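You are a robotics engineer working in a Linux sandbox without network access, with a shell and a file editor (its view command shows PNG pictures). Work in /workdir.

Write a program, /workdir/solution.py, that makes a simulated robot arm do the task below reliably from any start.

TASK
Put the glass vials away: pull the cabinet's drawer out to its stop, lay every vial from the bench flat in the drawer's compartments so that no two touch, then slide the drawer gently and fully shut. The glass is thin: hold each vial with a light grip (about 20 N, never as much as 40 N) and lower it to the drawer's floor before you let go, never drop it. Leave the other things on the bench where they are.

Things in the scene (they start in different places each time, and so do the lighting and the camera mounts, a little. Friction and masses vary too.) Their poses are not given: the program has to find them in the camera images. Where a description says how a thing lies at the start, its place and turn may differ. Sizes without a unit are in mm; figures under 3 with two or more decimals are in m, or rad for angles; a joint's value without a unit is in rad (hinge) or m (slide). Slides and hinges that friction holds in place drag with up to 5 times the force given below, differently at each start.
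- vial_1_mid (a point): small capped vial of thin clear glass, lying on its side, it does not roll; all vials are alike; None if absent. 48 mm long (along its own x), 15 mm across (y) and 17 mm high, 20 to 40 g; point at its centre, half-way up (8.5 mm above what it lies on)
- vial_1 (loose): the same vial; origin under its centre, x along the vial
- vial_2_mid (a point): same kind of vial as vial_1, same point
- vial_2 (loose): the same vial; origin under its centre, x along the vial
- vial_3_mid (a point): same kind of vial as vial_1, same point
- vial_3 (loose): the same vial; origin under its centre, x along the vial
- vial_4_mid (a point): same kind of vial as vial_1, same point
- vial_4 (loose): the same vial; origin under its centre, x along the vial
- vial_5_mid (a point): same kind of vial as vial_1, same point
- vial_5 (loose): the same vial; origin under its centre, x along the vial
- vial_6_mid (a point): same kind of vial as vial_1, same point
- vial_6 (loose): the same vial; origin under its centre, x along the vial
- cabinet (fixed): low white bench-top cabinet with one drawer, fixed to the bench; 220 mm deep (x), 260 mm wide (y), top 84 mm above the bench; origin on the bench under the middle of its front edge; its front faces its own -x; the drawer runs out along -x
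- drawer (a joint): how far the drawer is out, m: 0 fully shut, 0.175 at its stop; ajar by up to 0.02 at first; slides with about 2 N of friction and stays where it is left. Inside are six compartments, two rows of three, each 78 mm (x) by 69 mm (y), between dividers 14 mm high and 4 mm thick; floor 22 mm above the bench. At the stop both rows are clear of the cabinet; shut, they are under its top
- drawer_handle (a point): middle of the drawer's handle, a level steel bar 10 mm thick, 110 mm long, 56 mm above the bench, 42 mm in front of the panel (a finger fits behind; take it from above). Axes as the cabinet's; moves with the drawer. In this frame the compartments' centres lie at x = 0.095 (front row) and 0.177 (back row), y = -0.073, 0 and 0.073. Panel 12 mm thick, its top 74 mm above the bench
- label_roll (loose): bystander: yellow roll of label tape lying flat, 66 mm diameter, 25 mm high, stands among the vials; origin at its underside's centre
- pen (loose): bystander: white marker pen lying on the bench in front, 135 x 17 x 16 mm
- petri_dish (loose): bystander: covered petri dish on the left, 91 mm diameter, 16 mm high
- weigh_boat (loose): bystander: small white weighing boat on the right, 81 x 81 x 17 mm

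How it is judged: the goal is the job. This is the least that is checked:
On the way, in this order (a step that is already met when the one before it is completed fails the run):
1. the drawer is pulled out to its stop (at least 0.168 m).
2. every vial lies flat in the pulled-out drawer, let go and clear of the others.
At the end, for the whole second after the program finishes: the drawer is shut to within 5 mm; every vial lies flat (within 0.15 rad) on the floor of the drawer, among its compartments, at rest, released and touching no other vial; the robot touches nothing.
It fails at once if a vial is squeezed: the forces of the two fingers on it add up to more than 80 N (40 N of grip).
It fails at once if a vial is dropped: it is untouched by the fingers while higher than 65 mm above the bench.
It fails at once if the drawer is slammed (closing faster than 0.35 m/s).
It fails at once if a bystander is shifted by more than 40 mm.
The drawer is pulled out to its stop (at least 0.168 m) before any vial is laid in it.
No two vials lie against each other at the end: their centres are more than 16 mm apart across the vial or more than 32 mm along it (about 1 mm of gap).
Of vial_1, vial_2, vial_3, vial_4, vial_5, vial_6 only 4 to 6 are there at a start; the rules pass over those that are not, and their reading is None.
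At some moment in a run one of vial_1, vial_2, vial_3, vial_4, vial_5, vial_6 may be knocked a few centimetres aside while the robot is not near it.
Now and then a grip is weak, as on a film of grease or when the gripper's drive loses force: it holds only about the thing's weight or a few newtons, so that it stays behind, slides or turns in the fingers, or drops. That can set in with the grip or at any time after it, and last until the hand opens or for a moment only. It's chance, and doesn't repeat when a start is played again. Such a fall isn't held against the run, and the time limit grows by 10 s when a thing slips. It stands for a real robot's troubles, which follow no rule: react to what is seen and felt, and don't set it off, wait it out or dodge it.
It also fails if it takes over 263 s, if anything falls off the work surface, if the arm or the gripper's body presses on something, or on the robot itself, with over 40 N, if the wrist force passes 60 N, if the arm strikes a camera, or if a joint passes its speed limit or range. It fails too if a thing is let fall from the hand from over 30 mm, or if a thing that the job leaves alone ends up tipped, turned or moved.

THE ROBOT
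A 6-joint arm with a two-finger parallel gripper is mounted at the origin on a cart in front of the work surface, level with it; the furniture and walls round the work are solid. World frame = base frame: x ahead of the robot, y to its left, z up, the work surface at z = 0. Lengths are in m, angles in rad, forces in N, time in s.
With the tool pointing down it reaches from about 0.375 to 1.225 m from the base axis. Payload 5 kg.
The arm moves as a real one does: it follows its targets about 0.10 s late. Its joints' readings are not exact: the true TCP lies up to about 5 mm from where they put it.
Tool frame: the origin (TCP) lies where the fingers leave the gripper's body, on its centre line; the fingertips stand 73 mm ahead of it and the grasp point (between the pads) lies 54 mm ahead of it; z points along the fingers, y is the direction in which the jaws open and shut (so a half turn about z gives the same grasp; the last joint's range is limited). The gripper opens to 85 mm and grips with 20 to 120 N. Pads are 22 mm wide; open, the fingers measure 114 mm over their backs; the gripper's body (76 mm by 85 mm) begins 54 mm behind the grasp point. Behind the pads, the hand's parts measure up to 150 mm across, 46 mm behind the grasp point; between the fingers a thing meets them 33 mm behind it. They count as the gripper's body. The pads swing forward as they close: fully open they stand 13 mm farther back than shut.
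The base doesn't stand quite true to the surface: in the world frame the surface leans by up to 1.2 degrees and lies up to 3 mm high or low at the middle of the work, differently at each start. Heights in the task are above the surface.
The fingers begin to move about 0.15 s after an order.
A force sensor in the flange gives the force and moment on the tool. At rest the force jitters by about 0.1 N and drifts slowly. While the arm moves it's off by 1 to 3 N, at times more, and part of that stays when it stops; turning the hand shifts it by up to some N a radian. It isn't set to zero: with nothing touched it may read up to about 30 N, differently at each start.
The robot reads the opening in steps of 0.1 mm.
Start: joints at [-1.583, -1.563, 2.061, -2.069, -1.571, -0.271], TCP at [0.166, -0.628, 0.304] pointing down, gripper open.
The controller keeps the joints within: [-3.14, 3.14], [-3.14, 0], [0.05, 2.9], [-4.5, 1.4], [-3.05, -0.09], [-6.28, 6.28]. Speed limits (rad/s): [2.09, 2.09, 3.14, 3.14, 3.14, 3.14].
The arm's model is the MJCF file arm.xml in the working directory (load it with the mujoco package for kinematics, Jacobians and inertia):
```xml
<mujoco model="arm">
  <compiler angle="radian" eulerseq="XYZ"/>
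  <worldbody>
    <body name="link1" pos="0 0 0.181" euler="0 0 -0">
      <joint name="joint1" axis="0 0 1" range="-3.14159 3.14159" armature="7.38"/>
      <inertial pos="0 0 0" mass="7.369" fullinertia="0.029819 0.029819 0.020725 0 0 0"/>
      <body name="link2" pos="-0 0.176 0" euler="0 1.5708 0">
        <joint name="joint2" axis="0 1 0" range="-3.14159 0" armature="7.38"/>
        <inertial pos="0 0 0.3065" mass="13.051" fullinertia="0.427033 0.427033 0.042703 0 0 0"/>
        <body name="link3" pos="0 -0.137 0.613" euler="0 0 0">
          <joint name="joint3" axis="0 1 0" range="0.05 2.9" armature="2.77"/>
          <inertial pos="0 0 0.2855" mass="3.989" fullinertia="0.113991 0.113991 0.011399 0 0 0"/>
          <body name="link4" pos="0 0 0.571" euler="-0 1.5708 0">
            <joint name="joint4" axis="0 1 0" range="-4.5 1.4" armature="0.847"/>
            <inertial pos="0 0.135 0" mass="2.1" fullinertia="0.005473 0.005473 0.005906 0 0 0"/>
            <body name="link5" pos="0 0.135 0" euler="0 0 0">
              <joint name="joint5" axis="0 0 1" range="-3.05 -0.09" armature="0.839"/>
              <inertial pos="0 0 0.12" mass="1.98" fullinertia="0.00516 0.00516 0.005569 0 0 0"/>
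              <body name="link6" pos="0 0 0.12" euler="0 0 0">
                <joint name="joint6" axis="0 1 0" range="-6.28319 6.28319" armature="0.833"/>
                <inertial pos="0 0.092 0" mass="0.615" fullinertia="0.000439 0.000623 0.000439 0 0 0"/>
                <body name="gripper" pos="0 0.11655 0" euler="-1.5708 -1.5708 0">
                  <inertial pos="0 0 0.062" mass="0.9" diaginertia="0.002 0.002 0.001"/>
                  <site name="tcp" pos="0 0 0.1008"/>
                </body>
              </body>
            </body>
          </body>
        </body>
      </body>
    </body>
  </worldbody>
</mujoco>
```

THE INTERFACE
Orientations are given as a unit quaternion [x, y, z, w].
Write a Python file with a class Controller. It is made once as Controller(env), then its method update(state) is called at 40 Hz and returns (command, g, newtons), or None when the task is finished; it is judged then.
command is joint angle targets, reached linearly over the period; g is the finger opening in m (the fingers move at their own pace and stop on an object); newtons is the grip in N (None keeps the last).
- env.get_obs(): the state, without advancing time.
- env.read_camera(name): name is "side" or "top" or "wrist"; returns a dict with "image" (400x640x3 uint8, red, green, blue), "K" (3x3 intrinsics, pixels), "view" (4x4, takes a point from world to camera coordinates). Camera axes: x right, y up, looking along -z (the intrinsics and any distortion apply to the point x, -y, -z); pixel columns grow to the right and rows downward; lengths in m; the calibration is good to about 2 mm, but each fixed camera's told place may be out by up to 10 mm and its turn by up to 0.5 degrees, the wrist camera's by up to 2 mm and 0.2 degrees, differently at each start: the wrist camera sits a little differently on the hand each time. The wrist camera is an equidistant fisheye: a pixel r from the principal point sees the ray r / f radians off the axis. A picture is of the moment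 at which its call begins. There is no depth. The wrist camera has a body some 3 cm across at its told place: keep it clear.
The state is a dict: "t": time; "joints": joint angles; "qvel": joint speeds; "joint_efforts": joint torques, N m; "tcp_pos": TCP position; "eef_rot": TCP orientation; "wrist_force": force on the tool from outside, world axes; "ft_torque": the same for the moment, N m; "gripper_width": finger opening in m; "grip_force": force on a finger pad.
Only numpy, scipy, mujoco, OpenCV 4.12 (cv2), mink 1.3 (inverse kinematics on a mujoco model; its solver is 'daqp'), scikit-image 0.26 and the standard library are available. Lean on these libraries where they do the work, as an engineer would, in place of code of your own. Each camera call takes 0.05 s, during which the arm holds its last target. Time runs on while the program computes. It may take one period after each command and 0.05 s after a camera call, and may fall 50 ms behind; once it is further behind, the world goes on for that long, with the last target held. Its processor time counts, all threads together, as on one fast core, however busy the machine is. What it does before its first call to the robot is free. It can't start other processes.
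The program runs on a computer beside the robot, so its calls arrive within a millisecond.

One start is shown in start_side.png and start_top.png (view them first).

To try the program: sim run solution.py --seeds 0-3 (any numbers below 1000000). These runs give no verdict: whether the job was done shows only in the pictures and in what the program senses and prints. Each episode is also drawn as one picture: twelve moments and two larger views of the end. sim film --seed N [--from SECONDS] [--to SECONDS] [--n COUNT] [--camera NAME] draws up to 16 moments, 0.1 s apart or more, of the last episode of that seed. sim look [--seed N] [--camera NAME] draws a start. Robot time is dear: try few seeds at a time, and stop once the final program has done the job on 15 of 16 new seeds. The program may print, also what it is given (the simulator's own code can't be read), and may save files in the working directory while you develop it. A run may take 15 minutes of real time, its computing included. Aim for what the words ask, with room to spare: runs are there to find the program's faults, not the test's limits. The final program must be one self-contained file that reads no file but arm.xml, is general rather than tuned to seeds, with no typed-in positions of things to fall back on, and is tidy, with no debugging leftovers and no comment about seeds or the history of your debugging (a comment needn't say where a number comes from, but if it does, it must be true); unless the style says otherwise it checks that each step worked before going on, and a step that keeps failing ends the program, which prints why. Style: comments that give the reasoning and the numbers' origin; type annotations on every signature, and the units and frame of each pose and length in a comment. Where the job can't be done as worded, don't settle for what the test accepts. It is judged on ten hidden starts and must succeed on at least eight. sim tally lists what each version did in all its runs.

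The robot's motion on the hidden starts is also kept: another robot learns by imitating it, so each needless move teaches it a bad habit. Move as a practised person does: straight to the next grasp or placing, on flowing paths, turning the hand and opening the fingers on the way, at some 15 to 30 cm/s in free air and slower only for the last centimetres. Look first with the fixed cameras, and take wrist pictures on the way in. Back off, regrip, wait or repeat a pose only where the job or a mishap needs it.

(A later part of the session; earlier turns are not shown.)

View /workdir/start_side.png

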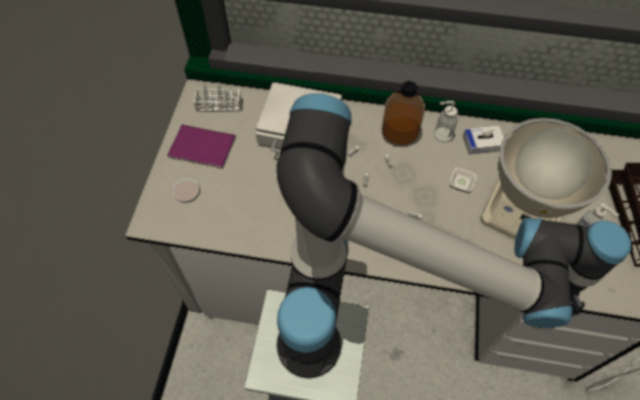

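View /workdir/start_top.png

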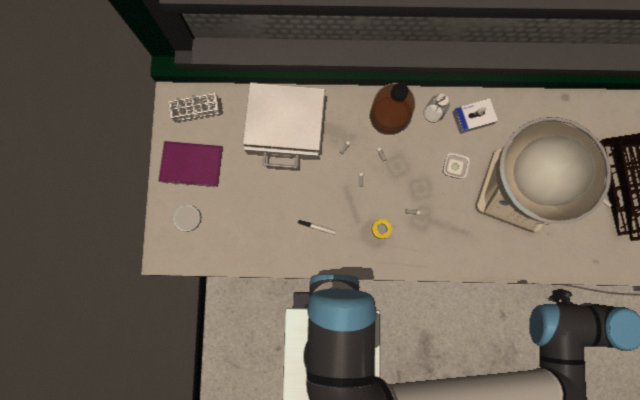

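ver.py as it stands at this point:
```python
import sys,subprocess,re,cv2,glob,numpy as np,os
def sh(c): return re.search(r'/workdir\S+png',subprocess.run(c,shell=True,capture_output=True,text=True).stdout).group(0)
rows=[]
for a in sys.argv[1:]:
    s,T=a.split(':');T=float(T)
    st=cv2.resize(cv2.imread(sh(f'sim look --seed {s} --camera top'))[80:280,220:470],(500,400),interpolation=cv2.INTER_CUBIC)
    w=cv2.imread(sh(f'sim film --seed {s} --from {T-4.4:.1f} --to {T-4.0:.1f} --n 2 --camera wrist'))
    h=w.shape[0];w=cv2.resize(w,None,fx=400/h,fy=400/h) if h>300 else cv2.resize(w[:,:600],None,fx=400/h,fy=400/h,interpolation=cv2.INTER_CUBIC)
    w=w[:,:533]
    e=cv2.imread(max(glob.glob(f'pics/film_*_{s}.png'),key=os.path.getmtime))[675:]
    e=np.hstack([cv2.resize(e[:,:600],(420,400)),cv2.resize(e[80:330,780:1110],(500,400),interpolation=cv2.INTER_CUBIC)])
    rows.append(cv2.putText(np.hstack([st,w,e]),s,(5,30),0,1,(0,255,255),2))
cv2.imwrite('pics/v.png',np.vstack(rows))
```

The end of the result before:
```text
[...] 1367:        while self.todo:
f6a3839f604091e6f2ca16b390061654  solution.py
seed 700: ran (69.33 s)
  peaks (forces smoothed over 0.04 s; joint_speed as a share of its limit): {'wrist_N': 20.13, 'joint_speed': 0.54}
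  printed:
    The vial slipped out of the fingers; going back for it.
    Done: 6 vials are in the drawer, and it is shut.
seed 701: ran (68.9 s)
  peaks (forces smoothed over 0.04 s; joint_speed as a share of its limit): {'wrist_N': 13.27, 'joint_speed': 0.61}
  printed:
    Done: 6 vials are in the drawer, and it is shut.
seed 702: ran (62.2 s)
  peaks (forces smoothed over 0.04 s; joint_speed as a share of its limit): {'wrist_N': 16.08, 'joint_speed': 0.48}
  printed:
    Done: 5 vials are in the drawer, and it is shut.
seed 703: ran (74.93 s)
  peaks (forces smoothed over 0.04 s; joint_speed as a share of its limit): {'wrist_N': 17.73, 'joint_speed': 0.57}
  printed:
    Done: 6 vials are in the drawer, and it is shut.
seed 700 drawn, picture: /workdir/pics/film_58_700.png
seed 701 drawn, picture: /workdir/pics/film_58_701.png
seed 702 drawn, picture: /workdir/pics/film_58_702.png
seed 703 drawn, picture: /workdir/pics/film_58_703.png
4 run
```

```bash
cd /workdir && python ver.py 700:69.33 701:68.9 702:62.2 703:74.93; sim run solution.py --seeds 704-707
```

View /workdir/pics/v.png

```text
seed 704: ran (74.23 s)
  peaks (forces smoothed over 0.04 s; joint_speed as a share of its limit): {'wrist_N': 22.58, 'joint_speed': 0.54}
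  printed:
    Done: 6 vials are in the drawer, and it is shut.
seed 705: ran (69.48 s, 0.06 s of it while the program computed)
  peaks (forces smoothed over 0.04 s; joint_speed as a share of its limit): {'wrist_N': 16.68, 'joint_speed': 0.74}
  printed:
    The vial slipped out of the fingers; going back for it.
    Done: 6 vials are in the drawer, and it is shut.
seed 706: ran (65.45 s)
  peaks (forces smoothed over 0.04 s; joint_speed as a share of its limit): {'wrist_N': 16.64, 'joint_speed': 0.57}
  printed:
    Done: 6 vials are in the drawer, and it is shut.
seed 707: ran (71.8 s)
  peaks (forces smoothed over 0.04 s; joint_speed as a share of its limit): {'wrist_N': 16.72, 'joint_speed': 0.58}
  printed:
    Done: 6 vials are in the drawer, and it is shut.
seed 704 drawn, picture: /workdir/pics/film_62_704.png
seed 705 drawn, picture: /workdir/pics/film_62_705.png
seed 706 drawn, picture: /workdir/pics/film_62_706.png
seed 707 drawn, picture: /workdir/pics/film_62_707.png
4 run
```

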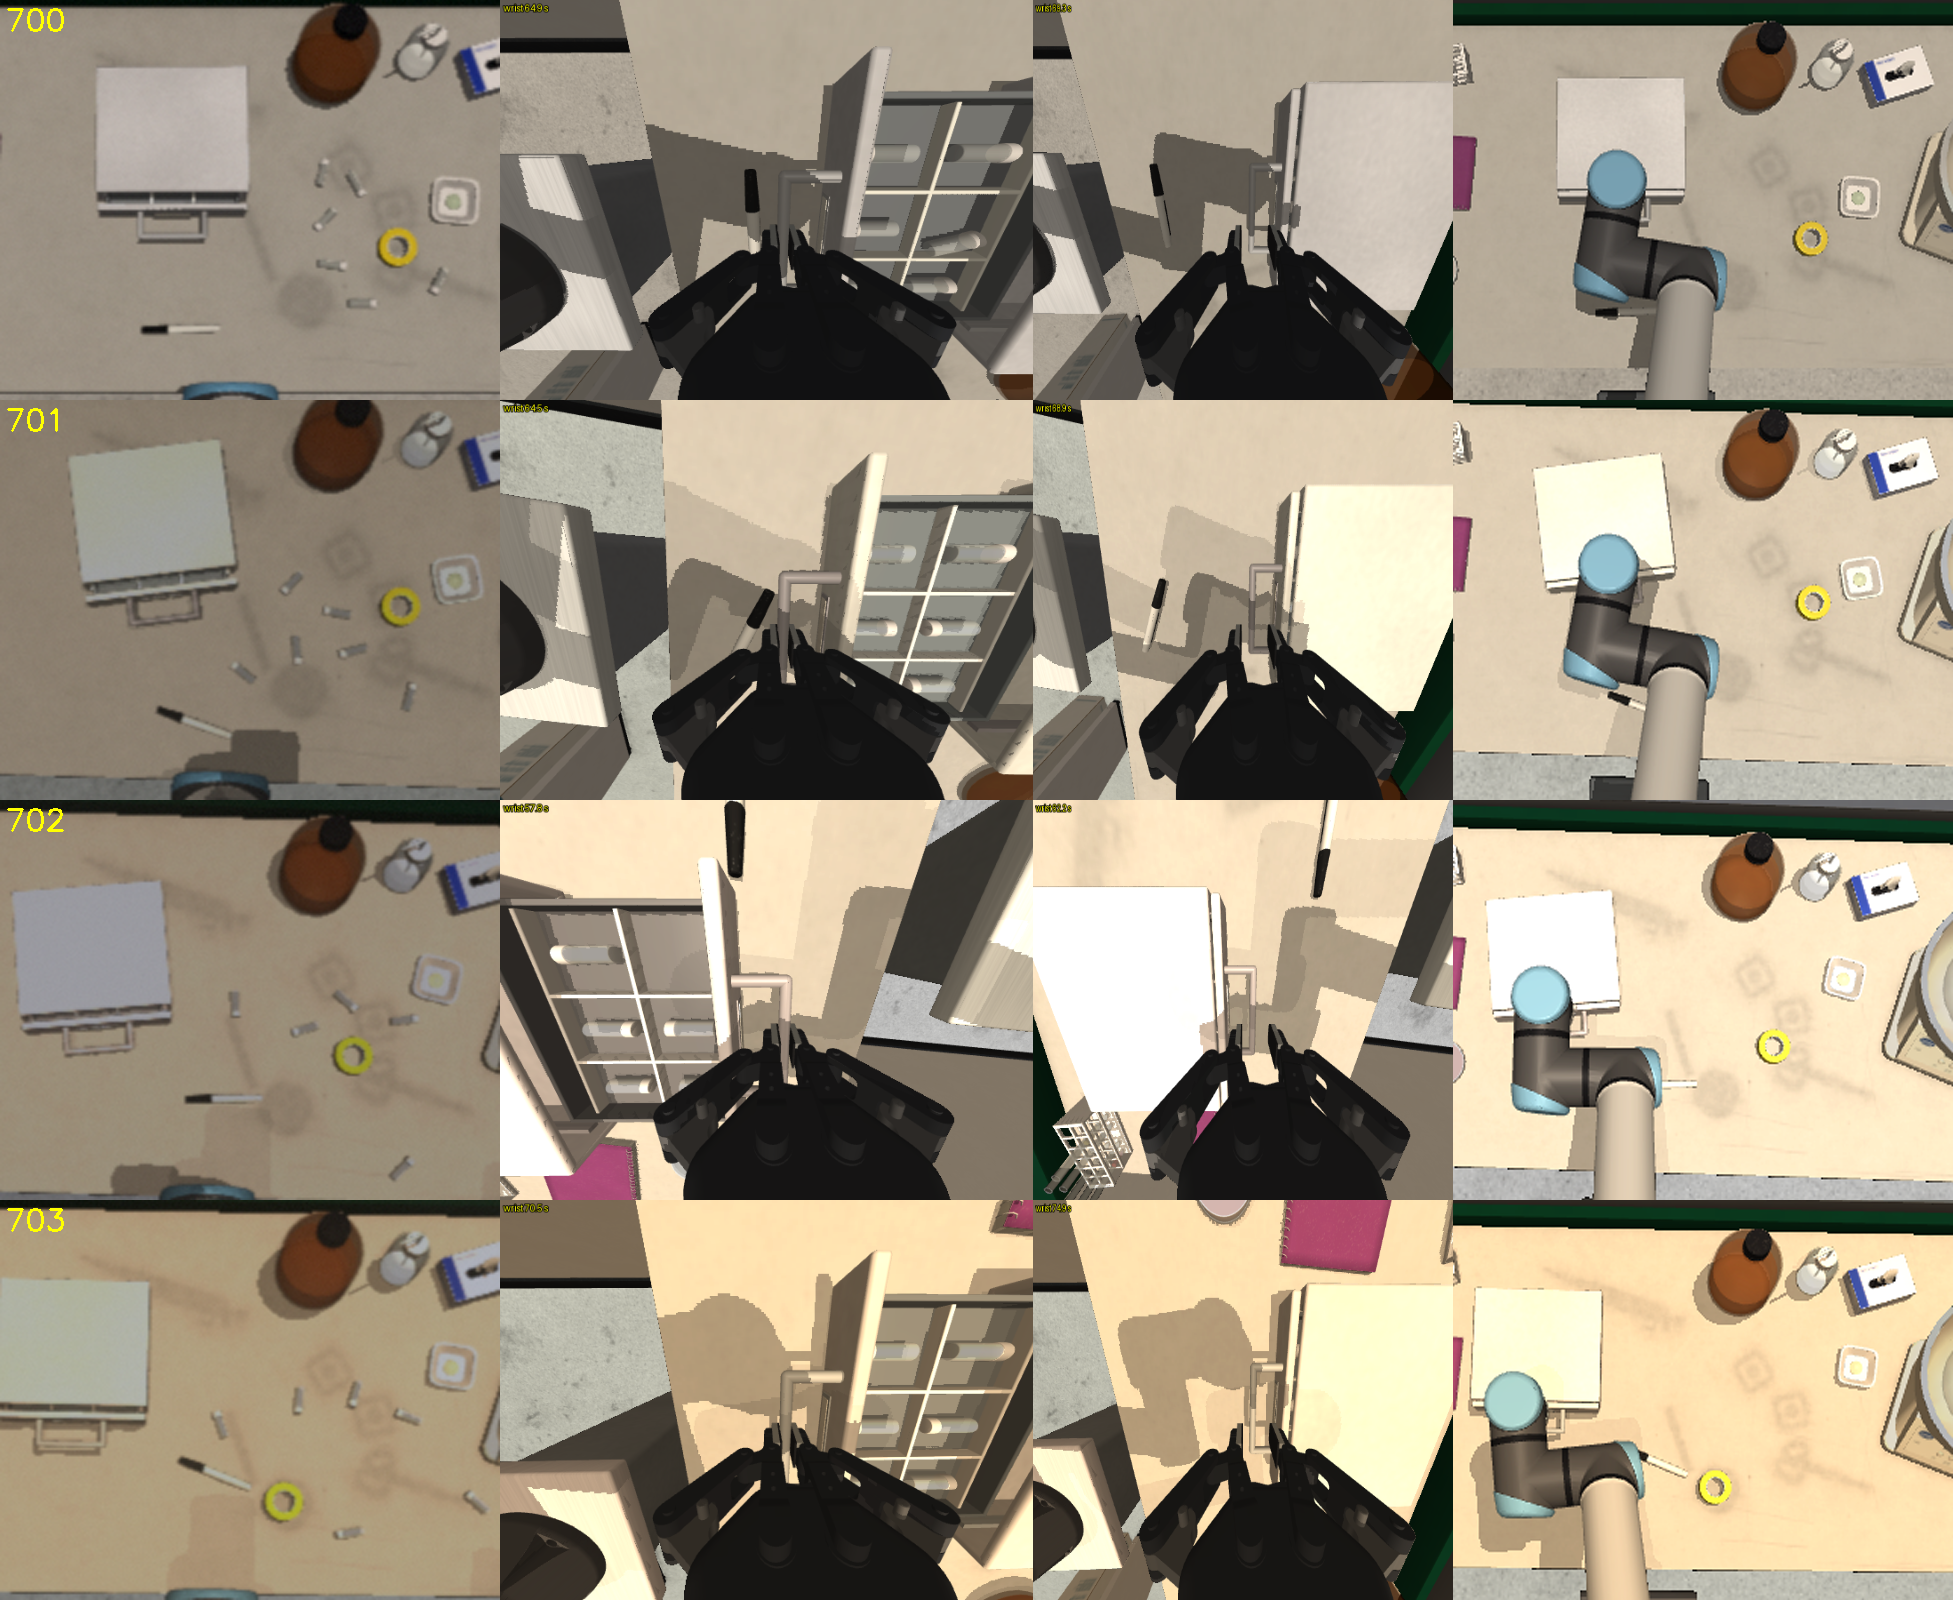

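```bash
cd /workdir && cp $(sim film --seed 700 --from 61.8 --to 63.3 --n 4 --camera wrist | grep -o '/workdir.*png') pics/c.png; python -c "
import cv2;i=cv2.imread('pics/c.png');print(i.shape);cv2.imwrite('pics/c.png',cv2.resize(i,None,fx=1900/i.shape[1],fy=1900/i.shape[1],interpolation=cv2.INTER_CUBIC))"; python ver.py 704:74.23 705:69.48 706:65.45 707:71.8
```

View /workdir/pics/c.png

View /workdir/pics/v.png

```text
(900, 1200, 3)
```

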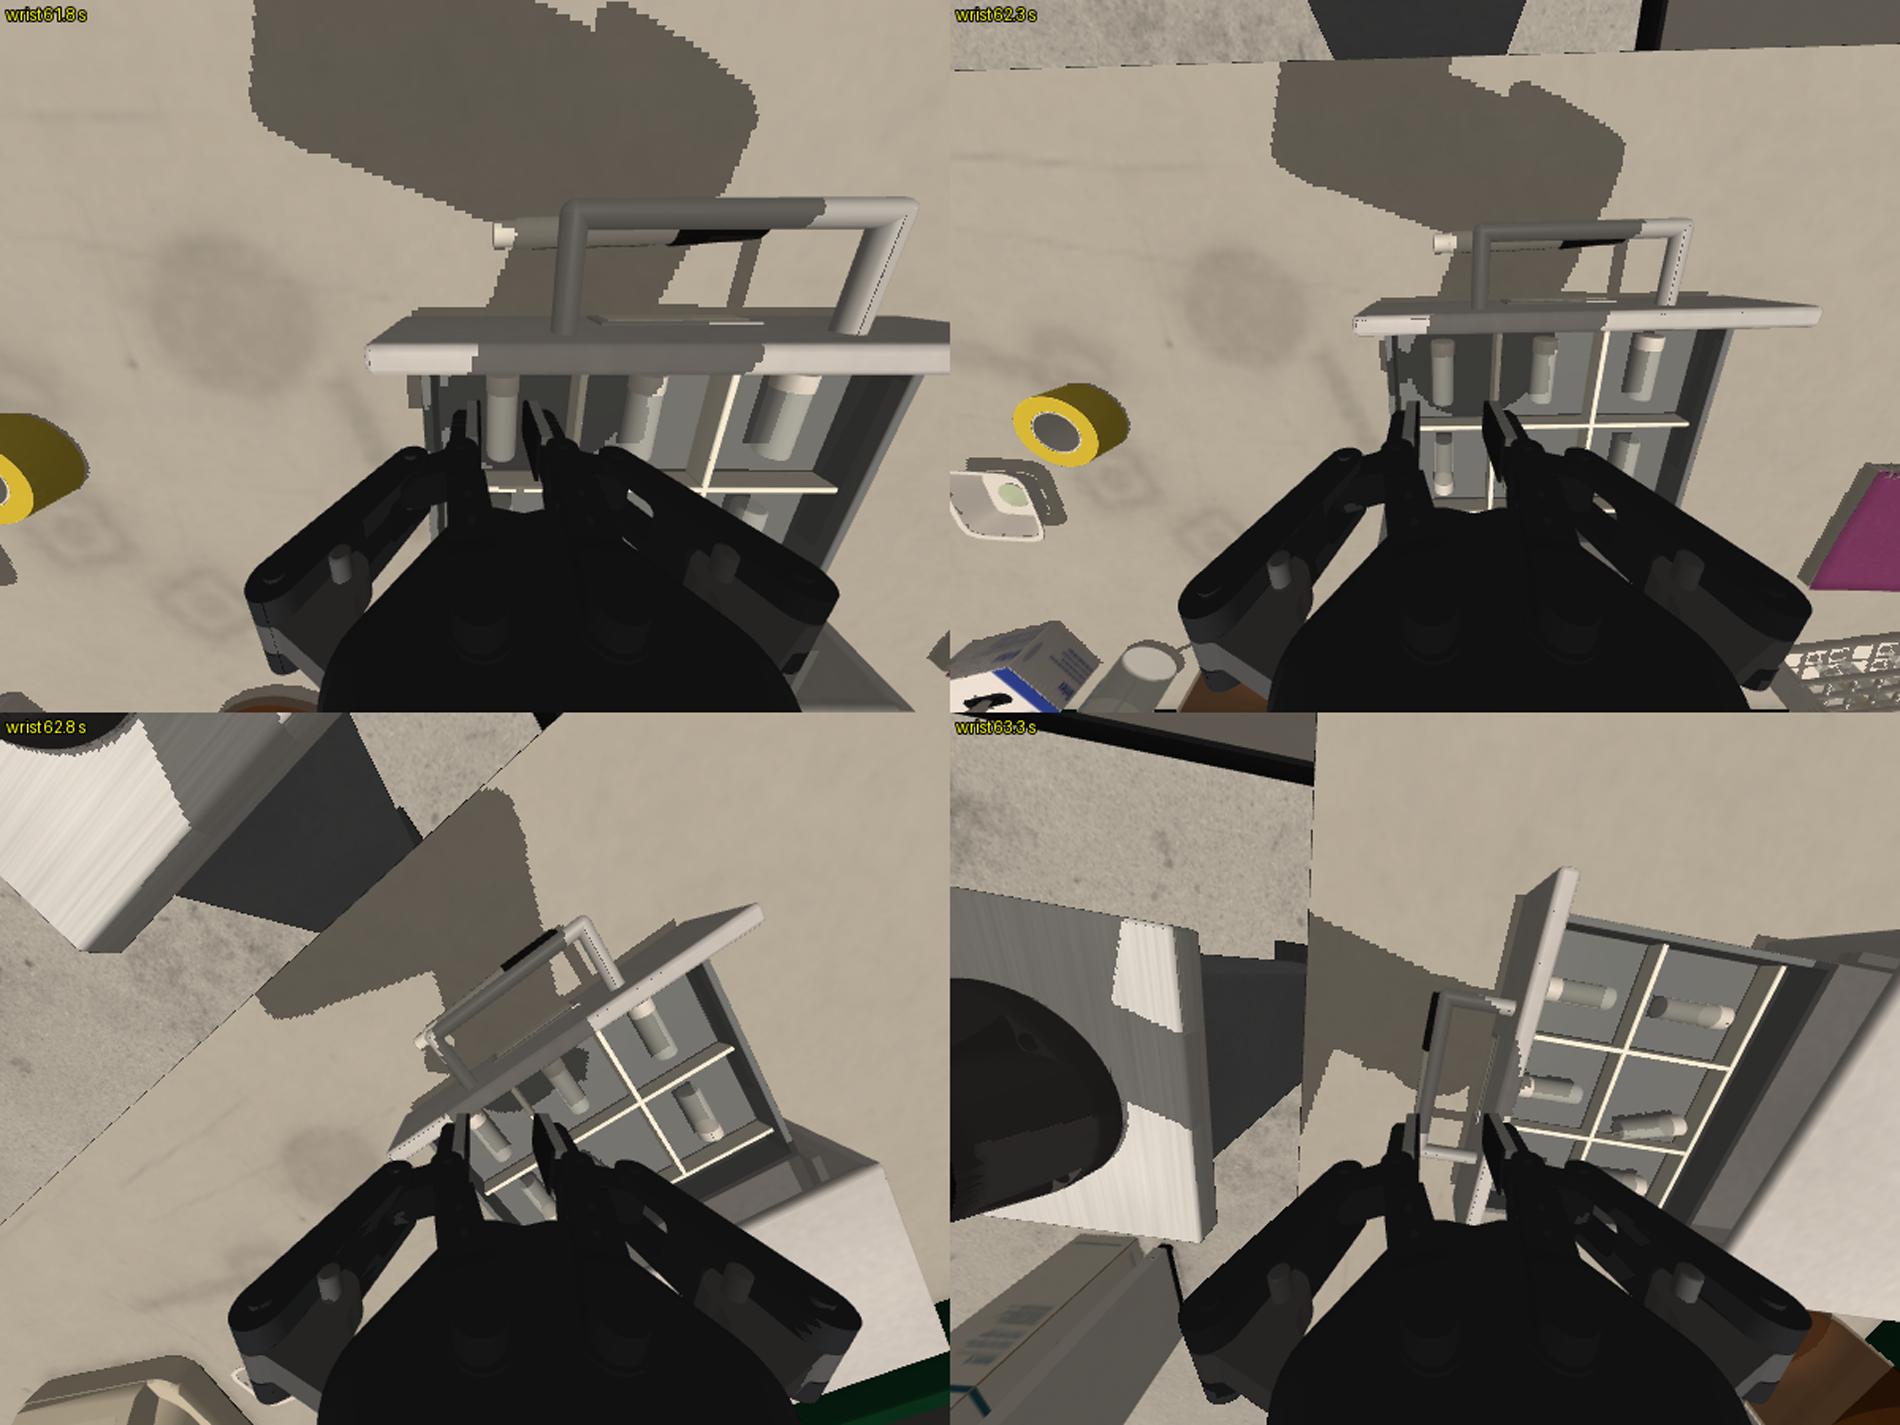

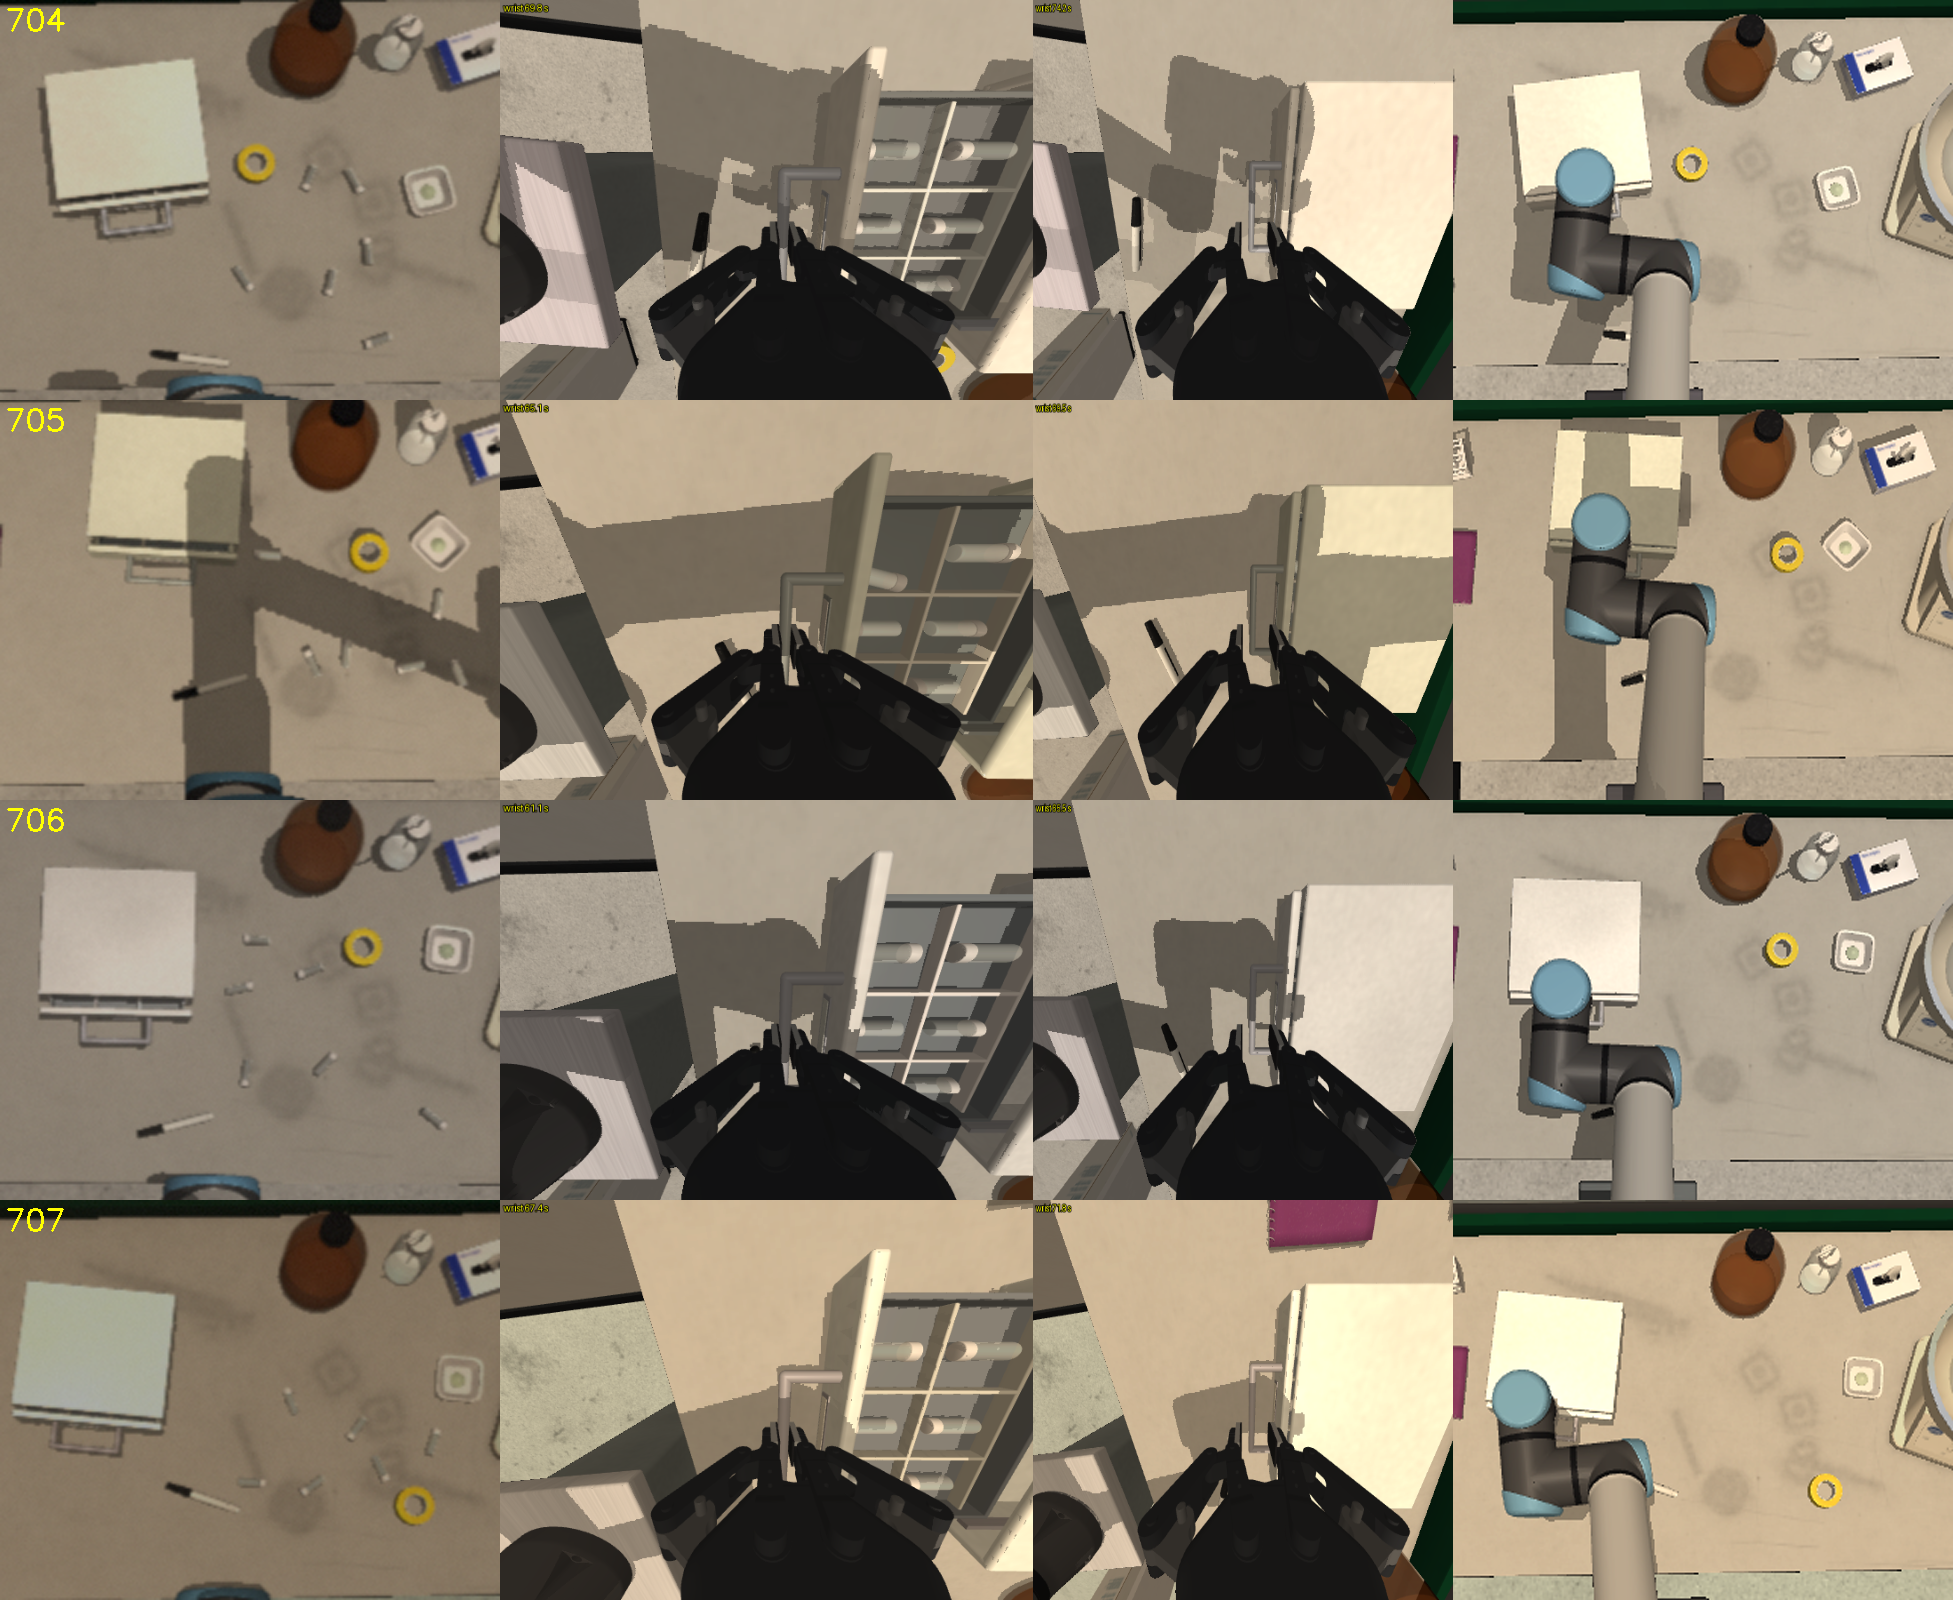

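```bash
cd /workdir && cp $(sim film --seed 705 --from 62.2 --to 63.7 --n 4 --camera wrist | grep -o '/workdir.*png') pics/c.png; sim run solution.py --seeds 708-711
```

View /workdir/pics/c.png

```text
seed 708: ran (73.35 s)
  peaks (forces smoothed over 0.04 s; joint_speed as a share of its limit): {'wrist_N': 13.97, 'joint_speed': 0.45}
  printed:
    Done: 6 vials are in the drawer, and it is shut.
seed 709: ran (53.8 s)
  peaks (forces smoothed over 0.04 s; joint_speed as a share of its limit): {'wrist_N': 22.88, 'joint_speed': 0.52}
  printed:
    Done: 4 vials are in the drawer, and it is shut.
seed 710: stopped at 21.52 s: the arm or the gripper's body pressed on something with over 40 N (gripper body on brown_bottle_c1) (21.52 s)
  peaks (forces smoothed over 0.04 s; joint_speed as a share of its limit): {'wrist_N': 36.33, 'joint_speed': 0.37}
seed 711: ran (64.43 s)
  peaks (forces smoothed over 0.04 s; joint_speed as a share of its limit): {'wrist_N': 23.44, 'joint_speed': 0.54}
  printed:
    Done: 5 vials are in the drawer, and it is shut.
seed 708 drawn, picture: /workdir/pics/film_66_708.png
seed 709 drawn, picture: /workdir/pics/film_66_709.png
seed 710 drawn, picture: /workdir/pics/film_66_710.png
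seed 711 drawn, picture: /workdir/pics/film_66_711.png
4 run
```

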